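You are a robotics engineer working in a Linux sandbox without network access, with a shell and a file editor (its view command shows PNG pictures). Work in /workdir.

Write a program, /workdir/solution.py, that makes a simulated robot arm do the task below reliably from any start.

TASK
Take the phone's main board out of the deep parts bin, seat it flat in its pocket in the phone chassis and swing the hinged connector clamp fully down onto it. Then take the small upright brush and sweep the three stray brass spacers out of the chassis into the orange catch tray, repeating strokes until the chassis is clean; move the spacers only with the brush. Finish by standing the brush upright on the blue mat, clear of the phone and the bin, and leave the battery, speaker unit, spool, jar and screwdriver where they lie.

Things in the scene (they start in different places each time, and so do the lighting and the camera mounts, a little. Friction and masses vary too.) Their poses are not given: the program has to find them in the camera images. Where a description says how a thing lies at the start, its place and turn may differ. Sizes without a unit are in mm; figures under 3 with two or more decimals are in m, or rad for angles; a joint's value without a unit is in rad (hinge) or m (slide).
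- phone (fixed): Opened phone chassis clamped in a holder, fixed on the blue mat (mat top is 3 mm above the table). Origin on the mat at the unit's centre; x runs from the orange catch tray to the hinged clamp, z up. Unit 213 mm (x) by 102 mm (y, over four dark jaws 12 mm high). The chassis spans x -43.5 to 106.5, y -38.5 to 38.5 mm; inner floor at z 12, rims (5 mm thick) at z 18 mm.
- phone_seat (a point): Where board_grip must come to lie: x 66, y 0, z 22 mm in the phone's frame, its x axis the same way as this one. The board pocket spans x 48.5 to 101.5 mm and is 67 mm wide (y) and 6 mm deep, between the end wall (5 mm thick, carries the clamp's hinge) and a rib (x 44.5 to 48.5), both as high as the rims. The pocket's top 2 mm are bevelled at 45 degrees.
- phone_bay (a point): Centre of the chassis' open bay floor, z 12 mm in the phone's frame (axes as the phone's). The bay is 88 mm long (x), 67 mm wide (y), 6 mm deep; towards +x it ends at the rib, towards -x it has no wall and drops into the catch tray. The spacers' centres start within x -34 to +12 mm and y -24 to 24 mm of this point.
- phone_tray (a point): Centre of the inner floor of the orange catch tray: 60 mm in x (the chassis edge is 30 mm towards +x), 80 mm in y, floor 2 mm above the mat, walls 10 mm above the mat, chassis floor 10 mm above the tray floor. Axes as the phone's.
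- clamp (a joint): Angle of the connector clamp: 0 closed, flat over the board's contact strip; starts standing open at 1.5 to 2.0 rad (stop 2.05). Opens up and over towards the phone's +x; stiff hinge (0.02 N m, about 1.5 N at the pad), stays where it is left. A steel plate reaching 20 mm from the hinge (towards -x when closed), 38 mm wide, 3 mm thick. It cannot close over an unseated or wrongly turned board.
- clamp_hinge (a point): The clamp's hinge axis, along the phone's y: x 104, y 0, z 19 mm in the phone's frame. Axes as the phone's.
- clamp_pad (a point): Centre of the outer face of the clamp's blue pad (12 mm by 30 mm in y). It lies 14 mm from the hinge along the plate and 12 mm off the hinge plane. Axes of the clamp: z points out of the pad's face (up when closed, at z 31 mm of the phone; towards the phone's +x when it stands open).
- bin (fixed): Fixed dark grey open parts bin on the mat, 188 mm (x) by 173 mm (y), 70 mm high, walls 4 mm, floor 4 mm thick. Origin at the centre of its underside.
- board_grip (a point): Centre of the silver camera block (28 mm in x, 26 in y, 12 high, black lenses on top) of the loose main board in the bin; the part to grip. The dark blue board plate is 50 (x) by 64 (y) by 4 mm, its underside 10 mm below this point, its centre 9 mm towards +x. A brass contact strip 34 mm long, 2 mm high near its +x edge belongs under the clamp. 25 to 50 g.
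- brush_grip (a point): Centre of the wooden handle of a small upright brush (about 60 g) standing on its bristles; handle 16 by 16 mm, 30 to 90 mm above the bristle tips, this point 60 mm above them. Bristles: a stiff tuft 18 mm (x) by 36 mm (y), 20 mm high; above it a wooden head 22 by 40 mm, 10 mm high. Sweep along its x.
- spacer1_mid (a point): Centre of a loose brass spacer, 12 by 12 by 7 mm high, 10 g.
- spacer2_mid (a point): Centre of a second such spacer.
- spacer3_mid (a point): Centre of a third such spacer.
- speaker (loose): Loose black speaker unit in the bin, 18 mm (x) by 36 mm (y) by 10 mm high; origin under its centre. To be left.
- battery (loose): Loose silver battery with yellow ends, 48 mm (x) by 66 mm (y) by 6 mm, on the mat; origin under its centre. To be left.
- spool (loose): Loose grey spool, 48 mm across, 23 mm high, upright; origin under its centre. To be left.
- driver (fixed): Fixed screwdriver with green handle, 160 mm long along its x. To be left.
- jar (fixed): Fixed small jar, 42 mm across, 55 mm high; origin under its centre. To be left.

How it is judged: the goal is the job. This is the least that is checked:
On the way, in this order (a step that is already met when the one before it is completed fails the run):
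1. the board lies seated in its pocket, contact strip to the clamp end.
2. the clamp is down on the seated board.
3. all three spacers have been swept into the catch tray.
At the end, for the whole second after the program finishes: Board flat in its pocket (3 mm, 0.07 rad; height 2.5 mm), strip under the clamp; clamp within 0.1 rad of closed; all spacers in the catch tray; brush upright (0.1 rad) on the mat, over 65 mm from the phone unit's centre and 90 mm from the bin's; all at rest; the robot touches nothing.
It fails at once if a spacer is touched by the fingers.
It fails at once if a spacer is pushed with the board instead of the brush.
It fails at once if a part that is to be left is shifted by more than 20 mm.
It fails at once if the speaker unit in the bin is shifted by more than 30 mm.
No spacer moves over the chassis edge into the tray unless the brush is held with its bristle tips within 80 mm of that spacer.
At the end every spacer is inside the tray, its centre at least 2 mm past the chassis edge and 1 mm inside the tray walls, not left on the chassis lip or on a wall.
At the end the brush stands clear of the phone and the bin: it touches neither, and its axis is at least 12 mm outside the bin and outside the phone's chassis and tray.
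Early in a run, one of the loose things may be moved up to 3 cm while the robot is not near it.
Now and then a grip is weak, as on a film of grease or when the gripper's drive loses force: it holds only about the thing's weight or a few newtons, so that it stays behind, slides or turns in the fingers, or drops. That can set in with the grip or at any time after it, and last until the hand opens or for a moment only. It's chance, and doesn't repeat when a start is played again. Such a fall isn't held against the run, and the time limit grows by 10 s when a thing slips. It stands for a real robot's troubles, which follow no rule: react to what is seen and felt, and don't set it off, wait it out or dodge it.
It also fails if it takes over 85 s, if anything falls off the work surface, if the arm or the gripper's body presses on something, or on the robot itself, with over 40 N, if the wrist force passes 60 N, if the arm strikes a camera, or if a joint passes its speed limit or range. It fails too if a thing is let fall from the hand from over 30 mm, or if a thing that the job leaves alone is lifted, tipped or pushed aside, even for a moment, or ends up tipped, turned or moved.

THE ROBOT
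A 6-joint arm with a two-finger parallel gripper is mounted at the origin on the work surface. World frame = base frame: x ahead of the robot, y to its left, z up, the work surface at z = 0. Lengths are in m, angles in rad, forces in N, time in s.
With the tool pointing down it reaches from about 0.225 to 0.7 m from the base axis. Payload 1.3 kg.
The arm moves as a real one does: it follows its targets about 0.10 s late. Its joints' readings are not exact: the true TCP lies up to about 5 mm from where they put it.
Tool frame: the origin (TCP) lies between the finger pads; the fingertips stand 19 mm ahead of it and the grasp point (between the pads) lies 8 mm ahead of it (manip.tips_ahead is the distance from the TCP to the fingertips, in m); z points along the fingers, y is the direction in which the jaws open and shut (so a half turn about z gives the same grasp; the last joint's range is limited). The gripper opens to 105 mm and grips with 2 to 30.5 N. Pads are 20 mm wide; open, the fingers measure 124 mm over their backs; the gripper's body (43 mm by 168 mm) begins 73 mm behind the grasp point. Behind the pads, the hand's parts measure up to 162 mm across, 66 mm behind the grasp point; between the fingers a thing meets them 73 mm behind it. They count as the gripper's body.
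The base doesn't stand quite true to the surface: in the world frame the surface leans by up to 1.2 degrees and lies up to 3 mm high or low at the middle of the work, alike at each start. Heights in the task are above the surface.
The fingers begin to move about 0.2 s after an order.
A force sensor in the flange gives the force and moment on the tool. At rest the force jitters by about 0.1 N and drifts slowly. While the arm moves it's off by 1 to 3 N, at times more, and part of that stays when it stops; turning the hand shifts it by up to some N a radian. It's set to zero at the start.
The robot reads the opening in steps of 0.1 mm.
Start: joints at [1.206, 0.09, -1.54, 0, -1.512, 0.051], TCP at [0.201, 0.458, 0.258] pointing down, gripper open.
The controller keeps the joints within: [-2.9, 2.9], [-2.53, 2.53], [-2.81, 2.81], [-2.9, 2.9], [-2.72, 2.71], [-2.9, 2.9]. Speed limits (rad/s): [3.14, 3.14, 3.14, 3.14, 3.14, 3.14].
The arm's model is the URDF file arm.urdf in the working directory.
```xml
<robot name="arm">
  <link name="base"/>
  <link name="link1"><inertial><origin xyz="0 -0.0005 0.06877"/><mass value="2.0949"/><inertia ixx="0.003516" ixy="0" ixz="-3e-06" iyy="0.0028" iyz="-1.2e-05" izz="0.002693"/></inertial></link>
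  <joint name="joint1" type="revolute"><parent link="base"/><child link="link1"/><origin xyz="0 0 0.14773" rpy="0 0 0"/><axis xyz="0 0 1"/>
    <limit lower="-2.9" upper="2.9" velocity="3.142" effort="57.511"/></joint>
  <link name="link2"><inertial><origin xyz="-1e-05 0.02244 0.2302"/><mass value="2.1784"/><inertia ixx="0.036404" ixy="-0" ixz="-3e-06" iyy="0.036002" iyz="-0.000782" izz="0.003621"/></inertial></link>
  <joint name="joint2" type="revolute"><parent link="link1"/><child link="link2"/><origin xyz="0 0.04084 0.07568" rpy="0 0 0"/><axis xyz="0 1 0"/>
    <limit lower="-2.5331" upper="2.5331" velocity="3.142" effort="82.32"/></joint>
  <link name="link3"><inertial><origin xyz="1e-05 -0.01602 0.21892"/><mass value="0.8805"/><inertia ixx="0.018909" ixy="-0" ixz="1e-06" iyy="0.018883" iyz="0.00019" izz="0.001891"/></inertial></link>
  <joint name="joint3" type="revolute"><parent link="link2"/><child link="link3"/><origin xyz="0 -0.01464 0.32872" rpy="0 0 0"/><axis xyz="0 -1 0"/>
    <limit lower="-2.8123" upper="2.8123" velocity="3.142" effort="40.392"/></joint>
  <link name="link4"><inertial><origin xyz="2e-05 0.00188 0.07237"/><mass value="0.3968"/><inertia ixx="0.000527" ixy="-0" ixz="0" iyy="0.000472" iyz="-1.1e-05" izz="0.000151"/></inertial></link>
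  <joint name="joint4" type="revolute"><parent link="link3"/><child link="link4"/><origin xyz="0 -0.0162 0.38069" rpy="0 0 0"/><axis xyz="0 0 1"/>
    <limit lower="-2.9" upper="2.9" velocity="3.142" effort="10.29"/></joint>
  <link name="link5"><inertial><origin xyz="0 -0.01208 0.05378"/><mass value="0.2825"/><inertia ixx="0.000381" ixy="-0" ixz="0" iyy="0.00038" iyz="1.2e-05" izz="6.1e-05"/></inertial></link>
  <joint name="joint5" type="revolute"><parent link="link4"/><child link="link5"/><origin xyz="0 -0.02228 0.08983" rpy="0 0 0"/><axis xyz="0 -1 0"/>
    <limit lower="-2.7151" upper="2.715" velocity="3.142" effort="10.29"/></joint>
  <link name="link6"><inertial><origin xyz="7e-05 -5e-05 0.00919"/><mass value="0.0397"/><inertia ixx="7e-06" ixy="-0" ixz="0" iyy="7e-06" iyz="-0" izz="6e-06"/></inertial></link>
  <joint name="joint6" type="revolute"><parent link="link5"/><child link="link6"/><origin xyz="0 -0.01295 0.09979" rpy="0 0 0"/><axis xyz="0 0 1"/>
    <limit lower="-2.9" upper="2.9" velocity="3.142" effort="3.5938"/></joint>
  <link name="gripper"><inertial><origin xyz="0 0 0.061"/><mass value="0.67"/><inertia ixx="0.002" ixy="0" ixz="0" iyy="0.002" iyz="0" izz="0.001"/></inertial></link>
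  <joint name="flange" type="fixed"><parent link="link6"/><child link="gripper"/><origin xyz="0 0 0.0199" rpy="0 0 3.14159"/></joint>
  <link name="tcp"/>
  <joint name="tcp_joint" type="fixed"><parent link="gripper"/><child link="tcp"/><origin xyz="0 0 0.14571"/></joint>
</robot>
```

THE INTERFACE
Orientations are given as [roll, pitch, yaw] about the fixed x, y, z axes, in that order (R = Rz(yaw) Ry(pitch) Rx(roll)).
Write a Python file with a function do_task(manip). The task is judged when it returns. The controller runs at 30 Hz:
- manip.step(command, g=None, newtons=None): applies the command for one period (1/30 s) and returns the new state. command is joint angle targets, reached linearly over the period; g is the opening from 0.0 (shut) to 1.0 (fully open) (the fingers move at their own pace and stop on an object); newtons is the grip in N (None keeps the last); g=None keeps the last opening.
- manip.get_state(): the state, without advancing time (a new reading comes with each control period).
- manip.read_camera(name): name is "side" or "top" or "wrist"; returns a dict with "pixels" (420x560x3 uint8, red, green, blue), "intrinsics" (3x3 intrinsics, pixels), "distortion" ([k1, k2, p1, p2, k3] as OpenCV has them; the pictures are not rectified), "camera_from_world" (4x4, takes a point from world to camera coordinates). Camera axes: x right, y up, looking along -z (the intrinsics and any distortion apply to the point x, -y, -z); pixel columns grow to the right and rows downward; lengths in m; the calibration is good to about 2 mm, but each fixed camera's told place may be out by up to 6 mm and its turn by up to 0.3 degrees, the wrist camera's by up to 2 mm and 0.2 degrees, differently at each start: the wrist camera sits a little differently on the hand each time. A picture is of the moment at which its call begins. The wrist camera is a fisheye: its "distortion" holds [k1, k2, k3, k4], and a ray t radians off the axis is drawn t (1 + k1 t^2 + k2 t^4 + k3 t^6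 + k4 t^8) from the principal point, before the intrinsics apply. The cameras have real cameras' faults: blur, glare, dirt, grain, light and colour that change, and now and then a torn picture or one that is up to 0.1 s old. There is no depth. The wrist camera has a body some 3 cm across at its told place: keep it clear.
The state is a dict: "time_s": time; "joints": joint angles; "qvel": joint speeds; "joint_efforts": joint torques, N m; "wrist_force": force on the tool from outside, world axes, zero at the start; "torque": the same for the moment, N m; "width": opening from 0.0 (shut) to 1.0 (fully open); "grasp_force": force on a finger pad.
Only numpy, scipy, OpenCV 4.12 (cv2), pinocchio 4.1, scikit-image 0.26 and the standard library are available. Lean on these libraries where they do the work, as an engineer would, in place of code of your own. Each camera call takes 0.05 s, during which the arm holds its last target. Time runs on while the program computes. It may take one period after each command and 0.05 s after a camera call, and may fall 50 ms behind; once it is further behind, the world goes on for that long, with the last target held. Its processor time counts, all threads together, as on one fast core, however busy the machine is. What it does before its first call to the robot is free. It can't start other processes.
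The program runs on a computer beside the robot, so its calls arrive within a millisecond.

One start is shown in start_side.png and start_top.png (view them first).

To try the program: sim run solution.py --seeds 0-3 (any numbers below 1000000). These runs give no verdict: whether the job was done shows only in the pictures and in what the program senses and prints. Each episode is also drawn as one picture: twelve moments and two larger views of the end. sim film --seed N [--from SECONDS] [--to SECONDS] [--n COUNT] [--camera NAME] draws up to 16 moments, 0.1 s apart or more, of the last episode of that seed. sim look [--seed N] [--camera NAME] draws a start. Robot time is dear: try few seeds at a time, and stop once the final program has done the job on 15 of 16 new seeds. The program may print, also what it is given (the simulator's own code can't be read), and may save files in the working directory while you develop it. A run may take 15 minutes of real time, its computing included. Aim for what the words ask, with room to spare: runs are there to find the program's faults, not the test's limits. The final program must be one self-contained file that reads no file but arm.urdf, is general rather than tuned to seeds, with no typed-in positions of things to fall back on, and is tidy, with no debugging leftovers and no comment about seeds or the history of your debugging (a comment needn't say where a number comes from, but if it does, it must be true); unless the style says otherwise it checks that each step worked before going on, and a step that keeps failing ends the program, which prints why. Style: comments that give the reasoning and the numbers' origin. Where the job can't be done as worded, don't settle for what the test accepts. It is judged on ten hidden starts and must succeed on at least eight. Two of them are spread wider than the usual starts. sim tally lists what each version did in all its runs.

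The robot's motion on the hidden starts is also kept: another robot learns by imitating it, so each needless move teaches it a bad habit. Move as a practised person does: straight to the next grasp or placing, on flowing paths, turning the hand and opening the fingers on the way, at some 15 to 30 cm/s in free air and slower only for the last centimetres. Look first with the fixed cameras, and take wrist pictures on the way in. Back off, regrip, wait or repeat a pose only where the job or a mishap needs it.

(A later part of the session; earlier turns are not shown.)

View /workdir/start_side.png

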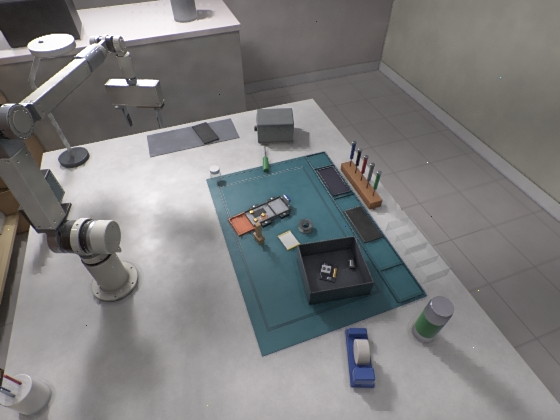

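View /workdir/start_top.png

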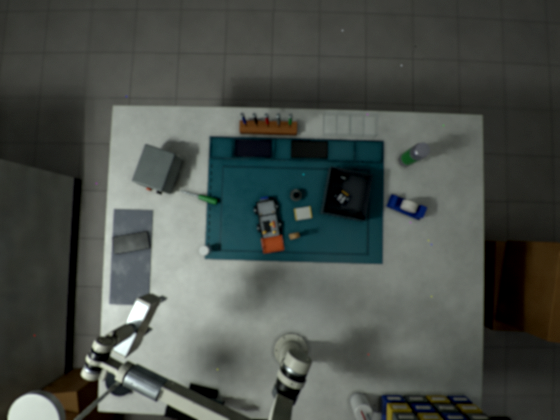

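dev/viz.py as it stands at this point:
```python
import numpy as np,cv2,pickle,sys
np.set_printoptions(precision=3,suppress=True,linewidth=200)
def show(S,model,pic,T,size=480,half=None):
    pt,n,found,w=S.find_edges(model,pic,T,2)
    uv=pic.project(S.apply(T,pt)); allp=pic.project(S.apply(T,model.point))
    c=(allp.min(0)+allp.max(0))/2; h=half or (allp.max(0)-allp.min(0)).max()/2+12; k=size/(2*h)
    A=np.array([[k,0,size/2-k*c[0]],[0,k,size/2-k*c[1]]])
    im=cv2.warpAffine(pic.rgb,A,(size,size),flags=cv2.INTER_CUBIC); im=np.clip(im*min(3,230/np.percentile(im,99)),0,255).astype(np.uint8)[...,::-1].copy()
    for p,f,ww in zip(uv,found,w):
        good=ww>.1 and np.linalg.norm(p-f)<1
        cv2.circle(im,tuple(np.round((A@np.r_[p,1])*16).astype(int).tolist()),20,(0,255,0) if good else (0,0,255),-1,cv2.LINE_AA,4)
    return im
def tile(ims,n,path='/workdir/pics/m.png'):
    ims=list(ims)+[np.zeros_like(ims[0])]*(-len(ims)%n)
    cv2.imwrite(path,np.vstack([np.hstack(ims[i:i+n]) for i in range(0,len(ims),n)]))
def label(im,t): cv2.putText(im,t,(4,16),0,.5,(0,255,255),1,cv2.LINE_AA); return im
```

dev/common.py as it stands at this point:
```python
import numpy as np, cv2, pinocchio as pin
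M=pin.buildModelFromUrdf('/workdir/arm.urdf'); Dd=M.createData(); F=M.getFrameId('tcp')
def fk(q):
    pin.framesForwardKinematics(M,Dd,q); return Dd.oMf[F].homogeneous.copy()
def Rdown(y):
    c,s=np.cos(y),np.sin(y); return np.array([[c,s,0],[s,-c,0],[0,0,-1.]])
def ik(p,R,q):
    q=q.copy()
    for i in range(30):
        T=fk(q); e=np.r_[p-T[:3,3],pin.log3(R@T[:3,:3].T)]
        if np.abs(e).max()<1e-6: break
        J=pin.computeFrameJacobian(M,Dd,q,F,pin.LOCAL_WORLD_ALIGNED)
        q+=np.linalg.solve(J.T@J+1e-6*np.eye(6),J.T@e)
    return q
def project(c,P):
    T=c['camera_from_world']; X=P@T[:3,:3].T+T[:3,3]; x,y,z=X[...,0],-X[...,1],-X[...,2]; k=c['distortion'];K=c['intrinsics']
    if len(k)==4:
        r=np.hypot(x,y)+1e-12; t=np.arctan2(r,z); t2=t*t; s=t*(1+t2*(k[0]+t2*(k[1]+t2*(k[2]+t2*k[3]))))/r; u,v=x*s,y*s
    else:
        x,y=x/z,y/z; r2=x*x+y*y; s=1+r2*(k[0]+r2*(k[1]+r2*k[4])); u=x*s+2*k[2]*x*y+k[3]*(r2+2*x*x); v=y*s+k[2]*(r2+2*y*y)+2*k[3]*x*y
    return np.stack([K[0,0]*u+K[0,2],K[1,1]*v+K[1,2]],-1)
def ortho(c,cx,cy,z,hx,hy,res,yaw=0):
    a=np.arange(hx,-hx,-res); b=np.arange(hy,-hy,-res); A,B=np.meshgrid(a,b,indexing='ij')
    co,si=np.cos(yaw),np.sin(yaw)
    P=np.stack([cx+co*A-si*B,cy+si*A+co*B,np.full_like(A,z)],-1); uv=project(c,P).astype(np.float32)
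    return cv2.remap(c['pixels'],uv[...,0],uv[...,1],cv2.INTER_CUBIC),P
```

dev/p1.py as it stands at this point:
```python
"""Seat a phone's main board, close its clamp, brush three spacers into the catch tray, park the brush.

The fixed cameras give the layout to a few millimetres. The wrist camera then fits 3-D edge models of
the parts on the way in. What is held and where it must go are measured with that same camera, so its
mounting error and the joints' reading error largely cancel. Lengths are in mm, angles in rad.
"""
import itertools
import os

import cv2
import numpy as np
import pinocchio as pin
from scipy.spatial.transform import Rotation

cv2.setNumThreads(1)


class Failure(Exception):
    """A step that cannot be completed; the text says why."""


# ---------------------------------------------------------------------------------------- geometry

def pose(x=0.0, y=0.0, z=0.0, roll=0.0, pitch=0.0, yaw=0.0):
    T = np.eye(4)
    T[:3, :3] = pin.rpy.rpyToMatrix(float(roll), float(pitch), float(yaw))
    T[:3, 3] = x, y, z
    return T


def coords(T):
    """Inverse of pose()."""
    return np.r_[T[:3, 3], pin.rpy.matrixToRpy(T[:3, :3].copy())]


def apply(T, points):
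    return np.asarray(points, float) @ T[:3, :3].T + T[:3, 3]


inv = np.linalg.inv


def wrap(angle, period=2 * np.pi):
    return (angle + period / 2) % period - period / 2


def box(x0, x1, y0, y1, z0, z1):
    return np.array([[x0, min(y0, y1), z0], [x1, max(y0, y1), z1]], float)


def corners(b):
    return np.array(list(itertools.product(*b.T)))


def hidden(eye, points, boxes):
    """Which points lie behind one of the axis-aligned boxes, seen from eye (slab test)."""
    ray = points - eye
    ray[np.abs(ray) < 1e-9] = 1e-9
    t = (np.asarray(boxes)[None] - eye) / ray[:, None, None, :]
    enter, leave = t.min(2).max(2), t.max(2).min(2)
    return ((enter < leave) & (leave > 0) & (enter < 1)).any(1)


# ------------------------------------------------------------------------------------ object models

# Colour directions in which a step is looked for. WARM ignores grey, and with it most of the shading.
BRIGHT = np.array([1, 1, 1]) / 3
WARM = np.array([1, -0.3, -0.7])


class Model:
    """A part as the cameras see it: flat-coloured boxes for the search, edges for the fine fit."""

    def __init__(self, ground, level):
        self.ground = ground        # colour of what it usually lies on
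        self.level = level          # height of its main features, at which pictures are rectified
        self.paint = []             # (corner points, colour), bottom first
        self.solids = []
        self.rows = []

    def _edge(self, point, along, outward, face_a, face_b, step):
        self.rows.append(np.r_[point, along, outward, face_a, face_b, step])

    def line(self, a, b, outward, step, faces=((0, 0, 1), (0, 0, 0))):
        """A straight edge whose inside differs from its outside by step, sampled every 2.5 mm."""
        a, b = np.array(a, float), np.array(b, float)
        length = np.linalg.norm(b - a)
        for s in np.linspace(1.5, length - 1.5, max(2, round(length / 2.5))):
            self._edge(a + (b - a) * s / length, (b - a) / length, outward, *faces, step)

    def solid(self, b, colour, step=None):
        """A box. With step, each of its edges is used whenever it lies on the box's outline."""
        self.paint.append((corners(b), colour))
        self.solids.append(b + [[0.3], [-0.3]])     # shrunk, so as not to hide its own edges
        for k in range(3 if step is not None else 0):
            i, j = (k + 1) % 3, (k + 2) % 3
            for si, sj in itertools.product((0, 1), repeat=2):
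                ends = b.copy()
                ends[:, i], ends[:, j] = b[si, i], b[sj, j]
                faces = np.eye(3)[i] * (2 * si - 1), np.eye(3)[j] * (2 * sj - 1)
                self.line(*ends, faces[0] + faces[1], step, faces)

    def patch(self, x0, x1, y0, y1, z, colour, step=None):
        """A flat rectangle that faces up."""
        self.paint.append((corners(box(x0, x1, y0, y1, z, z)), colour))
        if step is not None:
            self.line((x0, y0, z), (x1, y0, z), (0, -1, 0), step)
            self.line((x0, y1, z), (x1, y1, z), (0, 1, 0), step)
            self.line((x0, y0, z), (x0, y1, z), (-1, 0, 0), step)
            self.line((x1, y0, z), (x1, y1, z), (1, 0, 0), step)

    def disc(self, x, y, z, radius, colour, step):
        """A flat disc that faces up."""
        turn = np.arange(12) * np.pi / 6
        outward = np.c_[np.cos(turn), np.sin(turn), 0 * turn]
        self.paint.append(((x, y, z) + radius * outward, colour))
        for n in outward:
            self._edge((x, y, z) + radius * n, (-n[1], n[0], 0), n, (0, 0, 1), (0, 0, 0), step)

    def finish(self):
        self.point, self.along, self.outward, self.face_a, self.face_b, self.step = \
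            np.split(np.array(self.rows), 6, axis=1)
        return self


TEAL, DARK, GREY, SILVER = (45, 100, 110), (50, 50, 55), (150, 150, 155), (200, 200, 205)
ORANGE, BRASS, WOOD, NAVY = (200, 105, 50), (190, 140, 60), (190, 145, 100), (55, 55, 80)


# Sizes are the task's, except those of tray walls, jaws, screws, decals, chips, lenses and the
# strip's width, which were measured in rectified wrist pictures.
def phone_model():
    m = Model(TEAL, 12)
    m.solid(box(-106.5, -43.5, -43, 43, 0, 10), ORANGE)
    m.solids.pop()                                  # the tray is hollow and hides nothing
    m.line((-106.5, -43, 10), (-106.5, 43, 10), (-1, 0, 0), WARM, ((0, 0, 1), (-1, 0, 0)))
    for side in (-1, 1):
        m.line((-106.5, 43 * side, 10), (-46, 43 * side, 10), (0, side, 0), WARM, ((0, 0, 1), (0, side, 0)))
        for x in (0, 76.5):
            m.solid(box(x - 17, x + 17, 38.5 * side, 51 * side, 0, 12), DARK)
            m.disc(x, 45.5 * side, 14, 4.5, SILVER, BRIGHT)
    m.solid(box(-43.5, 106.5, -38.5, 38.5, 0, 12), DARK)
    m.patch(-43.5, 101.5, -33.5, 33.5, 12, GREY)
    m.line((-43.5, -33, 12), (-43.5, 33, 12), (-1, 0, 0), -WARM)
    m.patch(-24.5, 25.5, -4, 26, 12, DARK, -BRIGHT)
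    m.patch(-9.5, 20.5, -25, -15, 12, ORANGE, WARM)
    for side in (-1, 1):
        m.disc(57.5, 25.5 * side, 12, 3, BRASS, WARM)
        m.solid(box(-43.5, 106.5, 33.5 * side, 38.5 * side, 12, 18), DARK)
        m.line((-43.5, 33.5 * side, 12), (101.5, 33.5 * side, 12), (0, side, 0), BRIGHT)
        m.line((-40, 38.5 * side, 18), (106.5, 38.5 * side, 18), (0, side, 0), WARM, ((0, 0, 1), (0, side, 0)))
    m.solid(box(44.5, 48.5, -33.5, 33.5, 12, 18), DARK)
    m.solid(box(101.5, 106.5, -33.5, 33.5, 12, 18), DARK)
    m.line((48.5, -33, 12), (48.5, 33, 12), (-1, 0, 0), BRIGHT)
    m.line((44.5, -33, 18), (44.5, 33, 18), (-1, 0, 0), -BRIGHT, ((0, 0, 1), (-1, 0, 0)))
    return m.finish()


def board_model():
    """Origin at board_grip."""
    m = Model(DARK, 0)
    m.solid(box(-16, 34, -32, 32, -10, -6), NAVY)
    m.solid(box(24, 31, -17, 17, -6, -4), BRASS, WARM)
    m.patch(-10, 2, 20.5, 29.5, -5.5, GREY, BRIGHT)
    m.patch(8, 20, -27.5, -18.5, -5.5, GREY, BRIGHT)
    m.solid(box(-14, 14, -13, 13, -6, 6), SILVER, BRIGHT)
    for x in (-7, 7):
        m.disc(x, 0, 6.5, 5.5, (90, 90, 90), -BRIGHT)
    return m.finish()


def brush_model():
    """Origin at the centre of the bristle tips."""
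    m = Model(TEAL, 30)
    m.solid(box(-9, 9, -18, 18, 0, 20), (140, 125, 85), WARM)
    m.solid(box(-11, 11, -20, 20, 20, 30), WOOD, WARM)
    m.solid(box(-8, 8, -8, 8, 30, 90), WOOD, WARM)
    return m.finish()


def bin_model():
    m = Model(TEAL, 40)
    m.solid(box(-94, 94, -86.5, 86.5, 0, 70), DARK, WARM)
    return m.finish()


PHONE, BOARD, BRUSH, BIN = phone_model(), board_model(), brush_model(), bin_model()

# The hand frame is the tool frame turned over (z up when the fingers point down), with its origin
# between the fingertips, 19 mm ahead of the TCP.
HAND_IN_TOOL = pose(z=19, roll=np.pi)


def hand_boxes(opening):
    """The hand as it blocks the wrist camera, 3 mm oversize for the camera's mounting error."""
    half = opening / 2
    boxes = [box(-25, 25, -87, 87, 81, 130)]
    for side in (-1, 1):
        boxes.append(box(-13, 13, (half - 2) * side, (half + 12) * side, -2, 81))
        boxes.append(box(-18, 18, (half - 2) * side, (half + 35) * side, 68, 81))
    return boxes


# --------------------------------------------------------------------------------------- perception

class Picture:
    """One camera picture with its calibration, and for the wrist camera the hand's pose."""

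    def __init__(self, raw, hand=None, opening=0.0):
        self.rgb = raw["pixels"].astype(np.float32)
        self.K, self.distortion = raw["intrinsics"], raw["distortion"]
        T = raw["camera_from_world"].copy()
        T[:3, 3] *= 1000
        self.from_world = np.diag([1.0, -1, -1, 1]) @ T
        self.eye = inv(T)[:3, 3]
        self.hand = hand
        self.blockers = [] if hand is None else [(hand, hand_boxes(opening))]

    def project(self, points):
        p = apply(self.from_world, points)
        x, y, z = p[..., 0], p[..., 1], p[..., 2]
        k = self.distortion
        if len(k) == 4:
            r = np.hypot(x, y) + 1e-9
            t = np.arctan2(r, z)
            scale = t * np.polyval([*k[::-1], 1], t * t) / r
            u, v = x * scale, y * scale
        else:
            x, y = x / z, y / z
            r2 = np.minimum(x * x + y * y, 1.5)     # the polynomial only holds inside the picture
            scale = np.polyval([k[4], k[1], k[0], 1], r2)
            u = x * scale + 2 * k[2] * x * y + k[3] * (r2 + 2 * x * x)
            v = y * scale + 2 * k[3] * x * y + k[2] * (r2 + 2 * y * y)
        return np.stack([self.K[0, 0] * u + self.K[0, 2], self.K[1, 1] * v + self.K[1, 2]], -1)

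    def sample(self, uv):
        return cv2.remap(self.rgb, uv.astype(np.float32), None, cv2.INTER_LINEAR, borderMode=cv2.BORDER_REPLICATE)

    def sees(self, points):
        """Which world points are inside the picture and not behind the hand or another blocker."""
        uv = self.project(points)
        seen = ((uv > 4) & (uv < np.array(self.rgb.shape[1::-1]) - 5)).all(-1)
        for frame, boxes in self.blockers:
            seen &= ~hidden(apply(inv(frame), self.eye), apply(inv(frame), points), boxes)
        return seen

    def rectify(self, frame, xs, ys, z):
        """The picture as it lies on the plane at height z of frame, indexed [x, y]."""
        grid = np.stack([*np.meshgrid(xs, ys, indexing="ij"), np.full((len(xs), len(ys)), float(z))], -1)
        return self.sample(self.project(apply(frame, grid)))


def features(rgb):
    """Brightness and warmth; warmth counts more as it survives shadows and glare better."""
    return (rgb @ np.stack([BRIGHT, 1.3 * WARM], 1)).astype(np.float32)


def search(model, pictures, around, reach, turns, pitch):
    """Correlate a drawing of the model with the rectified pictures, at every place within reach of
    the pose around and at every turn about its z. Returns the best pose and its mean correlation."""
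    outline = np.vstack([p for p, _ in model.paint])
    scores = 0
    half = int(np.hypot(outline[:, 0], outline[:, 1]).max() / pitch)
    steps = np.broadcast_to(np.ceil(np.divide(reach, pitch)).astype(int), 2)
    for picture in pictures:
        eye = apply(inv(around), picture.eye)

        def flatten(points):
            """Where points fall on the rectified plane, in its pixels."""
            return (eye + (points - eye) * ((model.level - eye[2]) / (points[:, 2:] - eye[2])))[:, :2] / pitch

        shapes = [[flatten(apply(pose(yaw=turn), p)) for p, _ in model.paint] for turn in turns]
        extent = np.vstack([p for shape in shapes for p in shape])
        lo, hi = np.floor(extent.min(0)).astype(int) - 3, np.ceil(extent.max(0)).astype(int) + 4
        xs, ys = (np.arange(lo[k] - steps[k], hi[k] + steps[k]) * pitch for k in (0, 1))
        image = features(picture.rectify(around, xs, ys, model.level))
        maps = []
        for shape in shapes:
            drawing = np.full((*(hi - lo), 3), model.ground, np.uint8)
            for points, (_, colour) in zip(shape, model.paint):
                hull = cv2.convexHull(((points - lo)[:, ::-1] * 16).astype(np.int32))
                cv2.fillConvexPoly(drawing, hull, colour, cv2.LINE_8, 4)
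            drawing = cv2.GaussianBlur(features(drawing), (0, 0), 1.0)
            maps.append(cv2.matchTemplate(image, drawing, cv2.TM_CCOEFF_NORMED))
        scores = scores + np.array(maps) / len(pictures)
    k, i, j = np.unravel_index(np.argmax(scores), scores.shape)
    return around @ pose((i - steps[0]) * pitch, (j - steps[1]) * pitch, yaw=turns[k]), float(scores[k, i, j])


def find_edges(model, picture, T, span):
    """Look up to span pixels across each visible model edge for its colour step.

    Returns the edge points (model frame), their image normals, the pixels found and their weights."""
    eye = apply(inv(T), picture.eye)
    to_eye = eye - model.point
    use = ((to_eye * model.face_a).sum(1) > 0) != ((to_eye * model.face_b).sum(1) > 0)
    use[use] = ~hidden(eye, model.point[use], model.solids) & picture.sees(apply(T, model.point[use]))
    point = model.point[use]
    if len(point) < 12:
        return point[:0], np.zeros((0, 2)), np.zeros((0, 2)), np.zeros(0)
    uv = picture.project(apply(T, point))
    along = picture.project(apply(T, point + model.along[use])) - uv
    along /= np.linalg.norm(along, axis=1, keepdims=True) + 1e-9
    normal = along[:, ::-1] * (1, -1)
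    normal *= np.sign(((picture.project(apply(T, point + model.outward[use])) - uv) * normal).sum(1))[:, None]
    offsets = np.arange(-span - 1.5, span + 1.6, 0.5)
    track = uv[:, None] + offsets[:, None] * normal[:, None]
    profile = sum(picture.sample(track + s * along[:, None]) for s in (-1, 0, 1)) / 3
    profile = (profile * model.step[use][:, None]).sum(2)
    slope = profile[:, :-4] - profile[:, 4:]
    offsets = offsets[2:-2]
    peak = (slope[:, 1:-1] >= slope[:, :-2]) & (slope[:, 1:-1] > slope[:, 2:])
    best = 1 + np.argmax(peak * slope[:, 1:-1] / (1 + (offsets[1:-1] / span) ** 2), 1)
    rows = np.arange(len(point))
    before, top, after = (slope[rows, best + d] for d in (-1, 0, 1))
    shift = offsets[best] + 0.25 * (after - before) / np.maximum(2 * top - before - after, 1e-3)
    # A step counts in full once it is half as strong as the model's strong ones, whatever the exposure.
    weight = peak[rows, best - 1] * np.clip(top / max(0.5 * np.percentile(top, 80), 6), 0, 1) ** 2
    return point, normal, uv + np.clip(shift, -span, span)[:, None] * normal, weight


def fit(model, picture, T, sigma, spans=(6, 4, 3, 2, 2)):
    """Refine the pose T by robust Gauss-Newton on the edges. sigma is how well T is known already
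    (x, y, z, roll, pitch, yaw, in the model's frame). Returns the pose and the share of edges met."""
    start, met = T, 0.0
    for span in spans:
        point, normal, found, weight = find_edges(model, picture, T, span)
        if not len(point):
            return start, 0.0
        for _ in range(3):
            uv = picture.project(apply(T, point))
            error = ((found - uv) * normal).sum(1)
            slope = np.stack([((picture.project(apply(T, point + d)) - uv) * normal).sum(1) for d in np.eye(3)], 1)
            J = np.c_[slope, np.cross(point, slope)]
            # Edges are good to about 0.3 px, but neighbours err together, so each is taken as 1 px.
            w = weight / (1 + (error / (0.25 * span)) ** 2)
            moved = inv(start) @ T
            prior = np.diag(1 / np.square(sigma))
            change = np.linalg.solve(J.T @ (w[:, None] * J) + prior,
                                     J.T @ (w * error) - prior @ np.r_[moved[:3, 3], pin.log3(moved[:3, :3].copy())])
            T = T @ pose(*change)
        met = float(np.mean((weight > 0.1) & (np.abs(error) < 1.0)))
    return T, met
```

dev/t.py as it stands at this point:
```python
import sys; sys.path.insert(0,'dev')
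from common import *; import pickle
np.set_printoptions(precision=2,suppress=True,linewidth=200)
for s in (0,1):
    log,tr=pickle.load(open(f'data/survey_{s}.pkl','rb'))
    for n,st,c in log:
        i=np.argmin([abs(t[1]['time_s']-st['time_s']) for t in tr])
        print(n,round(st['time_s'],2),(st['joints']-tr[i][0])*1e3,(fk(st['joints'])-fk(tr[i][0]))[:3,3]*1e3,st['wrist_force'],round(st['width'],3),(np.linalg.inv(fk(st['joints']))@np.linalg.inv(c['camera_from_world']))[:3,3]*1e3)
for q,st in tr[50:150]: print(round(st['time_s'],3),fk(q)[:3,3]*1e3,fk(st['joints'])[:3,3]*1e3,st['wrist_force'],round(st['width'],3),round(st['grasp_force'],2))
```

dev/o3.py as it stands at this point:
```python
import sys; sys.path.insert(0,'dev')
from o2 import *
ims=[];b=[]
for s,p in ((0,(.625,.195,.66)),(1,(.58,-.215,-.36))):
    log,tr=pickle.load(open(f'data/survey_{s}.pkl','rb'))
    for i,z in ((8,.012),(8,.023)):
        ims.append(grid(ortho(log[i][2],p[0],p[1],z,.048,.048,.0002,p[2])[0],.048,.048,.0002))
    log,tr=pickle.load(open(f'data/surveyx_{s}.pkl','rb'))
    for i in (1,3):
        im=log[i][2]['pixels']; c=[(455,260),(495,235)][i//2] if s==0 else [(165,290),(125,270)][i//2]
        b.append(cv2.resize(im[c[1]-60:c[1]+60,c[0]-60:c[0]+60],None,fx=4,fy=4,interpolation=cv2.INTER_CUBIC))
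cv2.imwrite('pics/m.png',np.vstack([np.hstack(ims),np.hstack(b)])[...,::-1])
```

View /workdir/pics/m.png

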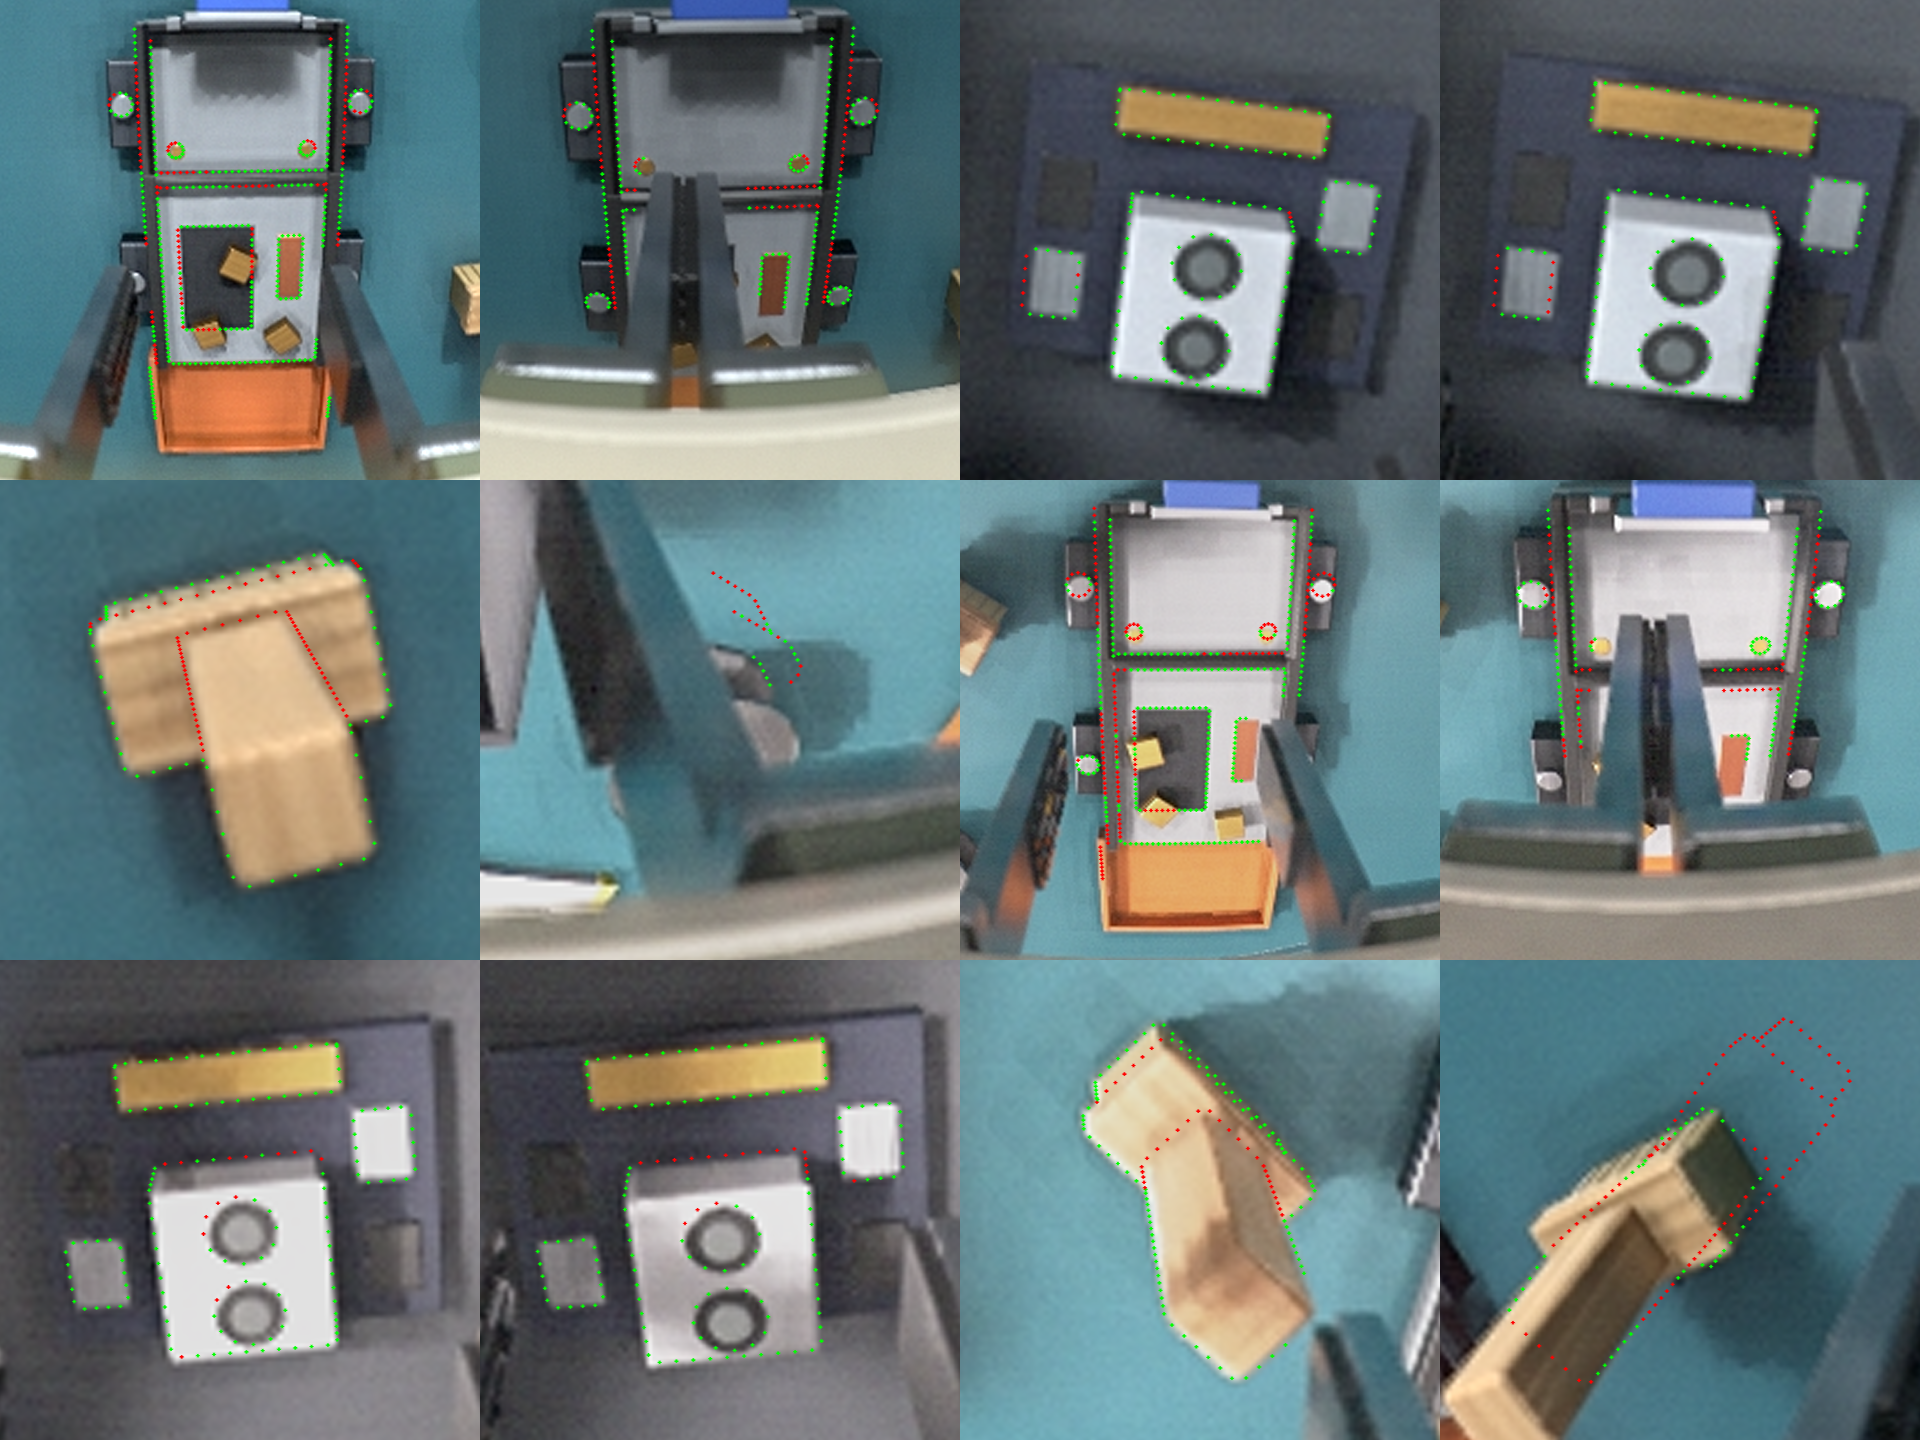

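```bash
cd /workdir; python3 - <<'E'
s=open('dev/p1.py').read()
a=s.index('def phone_model'); b=s.index('def board_model')
s=s[:a]+'''def phone_model():
    m = Model(TEAL, 12)
    m.solid(box(-106.5, -43.5, -43, 43, 0, 10), ORANGE, WARM)
    m.solid(box(-43.5, 106.5, -38.5, 38.5, 0, 18), DARK, WARM)
    m.solids[-1][1, 2] = 11.7                       # hollow above its floor
    m.patch(-43.5, 101.5, -33.5, 33.5, 12, GREY)
    m.line((-43.5, -33, 12), (-43.5, 33, 12), (-1, 0, 0), -WARM)
    m.patch(-24.5, 25.5, -4, 26, 12, DARK, -BRIGHT)
    m.patch(-9.5, 20.5, -25, -15, 12, ORANGE, WARM)
    m.solid(box(44.5, 48.5, -33.5, 33.5, 12, 18), DARK)
    m.solid(box(101.5, 106.5, -33.5, 33.5, 12, 18), DARK)
    for side in (-1, 1):
        m.disc(57.5, 25.5 * side, 12, 3, BRASS, WARM)
        m.solid(box(-43.5, 106.5, 33.5 * side, 38.5 * side, 12, 18), DARK)
        for x in (0, 76.5):
            m.solid(box(x - 17, x + 17, 38.5 * side, 51 * side, 0, 12), DARK, WARM)
            m.disc(x, 45.5 * side, 14, 4.5, SILVER, BRIGHT)
    m.solids.append(box(101, 124, -26, 26, 18, 41))  # wherever the open clamp may stand
    return m.finish()


'''+s[b:]
s=s.replace('''    def solid(self, b, colour, step=None):
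        """A box. With step, each of its edges is used whenever it lies on the box's outline."""''','''    def solid(self, b, colour, step=None):
        """A box. With step, each of its edges is used whenever it lies on the part's outline."""''')
s=s.replace('''    point = model.point[use]
    if len(point) < 12:''','''    # An outline edge needs the ground right behind it, not more of the part.
    rim = use & model.face_b.any(1)
    use[rim] = ~hidden(eye, eye + 2 * (model.point[rim] + model.outward[rim] - eye), model.backdrop)
    point = model.point[use]
    if len(point) < 12:''')
s=s.replace('''        self.solids = []
''','''        self.solids = []
        self.backdrop = []          # solids against which an outline doesn't show
''')
s=s.replace('''        for k in range(3 if step is not None else 0):
''','''        if step is None:
            return
        self.backdrop.append(self.solids[-1].copy())
        for k in range(3):
''')
s=s.replace('''    def finish(self):
''','''    def finish(self):
''')
open('dev/p1.py','w').write(s)
E
cat > dev/bundle.py <<'E'
import sys,time; sys.path.insert(0,'dev')
from viz import *; import p1 as S; from common import fk
from scipy.optimize import least_squares
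def groups(name,P):
    # basis of displacement fields
    x,y,z=P.T; B={}
    def add(n,mask,d): B[n]=np.where(mask[:,None],np.broadcast_to(d,P.shape),0.)
    X,Y,Z=np.eye(3); sy=np.sign(y)[:,None]*Y
    if name=='ph':
        for n,(x0,x1,y0,y1) in dict(patch=(-24.5,25.5,-4,26),flex=(-9.5,20.5,-25,-15)).items():
            m=(abs(z-12)<.1)&(x>x0-.1)&(x<x1+.1)&(y>y0-.1)&(y<y1+.1)
            add(n+'x0',m&(x==x0),X);add(n+'x1',m&(x==x1),X);add(n+'y0',m&(y==y0),Y);add(n+'y1',m&(y==y1),Y)
        m=(z==12)&(abs(x-57.5)<3.1)&(abs(y)<30); add('dotx',m,X); add('doty',m,sy); add('dotr',m,np.c_[x-57.5,y-25.5*np.sign(y),0*z]/3)
        for x0 in (0,76.5):
            m=(z==14)&(abs(x-x0)<5)&(abs(y)>40); add(f'scr{x0}x',m,X)
            m=(z<=12)&(abs(y)>=38.5)&(abs(x-x0)<17.1); add(f'jaw{x0}x0',m&(x==x0-17),X); add(f'jaw{x0}x1',m&(x==x0+17),X)
        m=(z==14)&(abs(y)>40); add('scry',m,sy); add('scrz',m,Z); add('scrr',m,np.c_[x-76.5*(x>30),y-45.5*np.sign(y),0*z]/4.5)
        add('jawy',abs(y)==51,sy); add('trayx',x==-106.5,X); add('trayy',(abs(y)==43)&(x<-43),sy); add('rim',(abs(y)==38.5)&(z==18),sy)
    if name=='bo':
        m=(x>=24); add('sx0',x==24,X); add('sx1',x==31,X); add('sy',m&(abs(y)==17),sy)
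        for n,(x0,x1,y0,y1) in dict(A=(-10,2,20.5,29.5),B=(8,20,-27.5,-18.5)).items():
            m=(z==-5.5)&(y*y0>0); add(n+'x0',m&(x==x0),X);add(n+'x1',m&(x==x1),X);add(n+'y0',m&(y==y0),Y);add(n+'y1',m&(y==y1),Y)
        add('chipz',z==-5.5,Z); m=z==6.5; add('lx',m,X); add('lsep',m,np.sign(x)[:,None]*X); add('lz',m,Z); add('lr',m,np.c_[x-7*np.sign(x),y,0*z]/5.5)
    if name=='br':
        add('handle',(z>=30)&(abs(x)<=8)&(abs(y)<=8),np.c_[x,y,0*z]/8); add('top',z==90,Z); add('head',(z>=20)&(z<=30)&((abs(x)==11)|(abs(y)==20)),np.c_[x/11,y/20,0*z])
    return B
def run(name,m,views):
    # views: list of (scene, pic, T)
    scenes=sorted({v[0] for v in views}); T0={s:[v[2] for v in views if v[0]==s][0] for s in scenes}
    obs=[(s,p,*S.find_edges(m,p,T,2)) for s,p,T in views]; B=[groups(name,o[2]) for o in obs]; keys=list(B[0]); B=[np.array([b[k] for k in keys]) for b in B]
    def res(v,raw=False):
        r=[]
        for (s,p,pt,n,f,w),b in zip(obs,B):
            i=scenes.index(s); T=T0[s]@S.pose(*v[6*i:6*i+6]); q=pt+np.tensordot(v[-len(keys):],b,1)
            r.append(np.sqrt(w)*((f-p.project(S.apply(T,q)))*n).sum(1))
        return np.r_[np.concatenate(r),v[-len(keys):]*.2]
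    o=least_squares(res,np.zeros(6*len(scenes)+len(keys)),loss='cauchy',f_scale=.5)
    print(name,{k:round(float(x),2) for k,x in zip(keys,o.x[-len(keys):])},np.median(abs(o.fun)))
    for i,s in enumerate(scenes): T=T0[s]@S.pose(*o.x[6*i:6*i+6]); print('  ',s,S.coords(T)[[0,1,2,5]],-T[:2,2])
if __name__=='__main__':
  V=dict(ph=[],bo=[],br=[]); ims=[]
  for s,(ph,bo,br) in ((1,((575,114,.19),(584,-222,-.37),(587,-3,.25))),(0,((548,-121,-.2),(620,188,.66),(631,-39,-.8)))):
    log,_=pickle.load(open(f'data/survey_{s}.pkl','rb')); logx,_=pickle.load(open(f'data/surveyx_{s}.pkl','rb'))
    for name,m,p,z,turns,pitch,idx,idx2 in (('ph',S.PHONE,ph,3,np.arange(-2,3)*.06,2,(0,1,2,3,4,5),(4,6,7,8)),('bo',S.BOARD,bo,17,np.arange(-3,4)*.1,1.5,(6,7,8),(0,1,2,3)),('br',S.BRUSH,br,3,np.arange(-6,6)*np.pi/12,1.5,(4,5),(1,4,5))):
      for k,(n,st,c) in enumerate([log[i] for i in idx]+[logx[i] for i in idx2]):
        H=fk(st['joints']); H[:3,3]*=1000; pic=S.Picture(c,H@S.HAND_IN_TOOL,st['width']*105)
        T,sc=S.search(m,[pic],S.pose(p[0],p[1],z,yaw=p[2]),15,turns,pitch)
        T2,met=S.fit(m,pic,T,(10,10,10,.02,.02,.2)); R=T2[:3,:3]
        print(s,name,k,round(sc,2),S.coords(T2)[[0,1,2,5]],'slope',-R[:2,2],round(met,2))
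        V[name].append((s,pic,T2))
        if k in (1,3): ims.append(show(S,m,pic,T2))
  tile(ims,4)
  for n,m in (('ph',S.PHONE),('bo',S.BOARD),('br',S.BRUSH)): run(n,m,V[n])
E
OMP_NUM_THREADS=1 python3 dev/bundle.py
```

View /workdir/pics/m.png

```text
1 ph 0 0.91 [575.551 114.543   5.256   0.196] slope [-0.006  0.013] 0.86
1 ph 1 0.87 [574.874 114.      5.258   0.198] slope [-0.004  0.012] 0.82
1 ph 2 0.32 [575.149 114.057   5.708   0.2  ] slope [0.009 0.008] 0.88
1 ph 3 0.76 [575.29  114.098   5.435   0.202] slope [0.001 0.009] 0.82
1 ph 4 0.89 [575.176 115.651   4.706   0.197] slope [-0.012  0.009] 0.81
1 ph 5 0.85 [575.075 115.655   4.881   0.198] slope [-0.01   0.012] 0.74
1 ph 6 0.76 [574.328 115.148   4.374   0.2  ] slope [-0.01   0.011] 0.83
1 ph 7 0.87 [574.737 112.39    4.492   0.199] slope [-0.009  0.005] 0.86
1 ph 8 0.59 [574.46  111.751   4.334   0.203] slope [-0.004 -0.   ] 0.8
1 ph 9 0.29 [574.728 112.853   5.029   0.199] slope [0.007 0.006] 0.77
1 bo 0 0.86 [ 584.336 -221.668   19.712   -0.376] slope [ 0.008 -0.005] 0.96
1 bo 1 0.85 [ 584.313 -221.663   19.745   -0.376] slope [ 0.006 -0.006] 0.93
1 bo 2 0.84 [ 584.297 -221.68    19.643   -0.375] slope [ 0.002 -0.007] 0.91
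1 bo 3 0.84 [ 584.202 -221.848   16.79    -0.374] slope [ 0.014 -0.001] 0.99
1 bo 4 0.84 [ 584.238 -221.681   18.001   -0.378] slope [0.01  0.006] 0.98
1 bo 5 0.83 [ 584.163 -221.661   18.339   -0.385] slope [0.001 0.011] 0.96
1 bo 6 0.83 [ 584.099 -221.433   18.19    -0.374] slope [0.017 0.002] 0.86
1 br 0 0.93 [587.806  -2.917   4.97    0.244] slope [-0.004  0.008] 0.93
1 br 1 0.93 [587.618  -2.973   4.83    0.243] slope [-0.004  0.008] 0.94
1 br 2 0.55 [584.825   0.074  -0.63    0.255] slope [ 0.012 -0.008] 0.95
1 br 3 0.9 [584.972  -3.144  -0.784   0.236] slope [0.009 0.008] 0.99
1 br 4 0.86 [584.77   -3.102   0.003   0.229] slope [0.013 0.009] 0.99
0 ph 0 0.87 [ 547.067 -119.932    3.755   -0.215] slope [-0.007  0.014] 0.74
0 ph 1 0.83 [ 546.329 -121.072    4.03    -0.205] slope [ 0.001 -0.006] 0.69
0 ph 2 0.46 [ 546.489 -120.318    4.558   -0.212] slope [0.011 0.004] 0.84
0 ph 3 0.77 [ 546.311 -120.634    3.751   -0.207] slope [0.002 0.003] 0.65
0 ph 4 0.62 [ 547.216 -120.645    3.911   -0.216] slope [0.003 0.012] 0.87
0 ph 5 0.59 [ 546.574 -121.499    2.946   -0.211] slope [0.007 0.008] 0.87
0 ph 6 0.85 [ 547.189 -121.759    2.436   -0.213] slope [-0.014  0.011] 0.84
0 ph 7 0.61 [ 545.936 -119.221    3.437   -0.212] slope [-0.004  0.012] 0.61
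0 ph 8 0.52 [ 545.59  -118.877    2.806   -0.215] slope [0.013 0.015] 0.52
0 ph 9 0.38 [ 545.334 -119.815    2.505   -0.206] slope [ 0.021 -0.001] 0.44
0 bo 0 0.74 [620.448 188.9    23.782   0.646] slope [ 0.008 -0.   ] 0.93
0 bo 1 0.71 [620.384 188.732  23.161   0.65 ] slope [ 0.007 -0.003] 0.84
0 bo 2 0.67 [620.2   188.454  22.438   0.651] slope [ 0.009 -0.004] 0.81
0 bo 3 0.76 [619.476 189.289  22.264   0.64 ] slope [0.021 0.008] 0.91
0 bo 4 0.75 [619.486 188.614  22.651   0.643] slope [0.02  0.002] 0.88
0 bo 5 0.76 [619.957 188.313  23.137   0.645] slope [ 0.018 -0.003] 0.79
0 bo 6 0.73 [619.469 188.605  23.172   0.64 ] slope [0.035 0.008] 0.9
0 br 0 0.86 [630.937 -39.557  -1.359  -0.797] slope [0.013 0.013] 0.95
0 br 1 0.84 [630.95  -39.524   0.128  -0.793] slope [0.01  0.017] 0.96
0 br 2 0.62 [631.992 -42.694   0.546  -0.763] slope [0.006 0.02 ] 0.92
0 br 3 0.86 [632.941 -38.125   6.984  -0.773] slope [0.   0.01] 0.93
0 br 4 0.83 [632.591 -38.295   4.12   -0.776] slope [-0.002  0.021] 0.95
ph {'patchx0': 0.12, 'patchx1': -0.38, 'patchy0': -1.02, 'patchy1': -1.3, 'flexx0': 0.42, 'flexx1': -0.05, 'flexy0': 0.38, 'flexy1': -0.55, 'dotx': -1.05, 'doty': -0.47, 'dotr': -0.36, 'scr0x': 0.45, 'jaw0x0': 0.4, 'jaw0x1': 0.09, 'scr76.5x': -1.07, 'jaw76.5x0': -0.96, 'jaw76.5x1': -1.3, 'scry': -0.54, 'scrz': 0.49, 'scrr': -0.11, 'jawy': -0.21, 'trayx': 0.33, 'trayy': 0.07, 'rim': -0.02} 0.15849567727943994
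   0 [ 547.565 -120.199    5.297   -0.215] [0.001 0.011]
   1 [576.165 114.637   7.338   0.197] [-0.003  0.011]
bo {'sx0': 0.84, 'sx1': 1.05, 'sy': 0.07, 'Ax0': 1.08, 'Ax1': 0.96, 'Ay0': -0.9, 'Ay1': -1.22, 'Bx0': 1.11, 'Bx1': 0.88, 'By0': 0.17, 'By1': -0.09, 'chipz': -0.05, 'lx': 0.01, 'lsep': -0.04, 'lz': -0.29, 'lr': -0.27} 0.23929058952414972
   0 [619.317 188.269  22.775   0.641] [-0.011  0.011]
   1 [ 583.634 -221.421   18.293   -0.381] [0.006 0.005]
br {'handle': -0.4, 'top': -0.09, 'head': -0.17} 0.2794289220269326
   0 [632.898 -38.626   5.673  -0.784] [-0.002  0.017]
   1 [587.276  -3.193   4.936   0.246] [-0.003  0.011]
```

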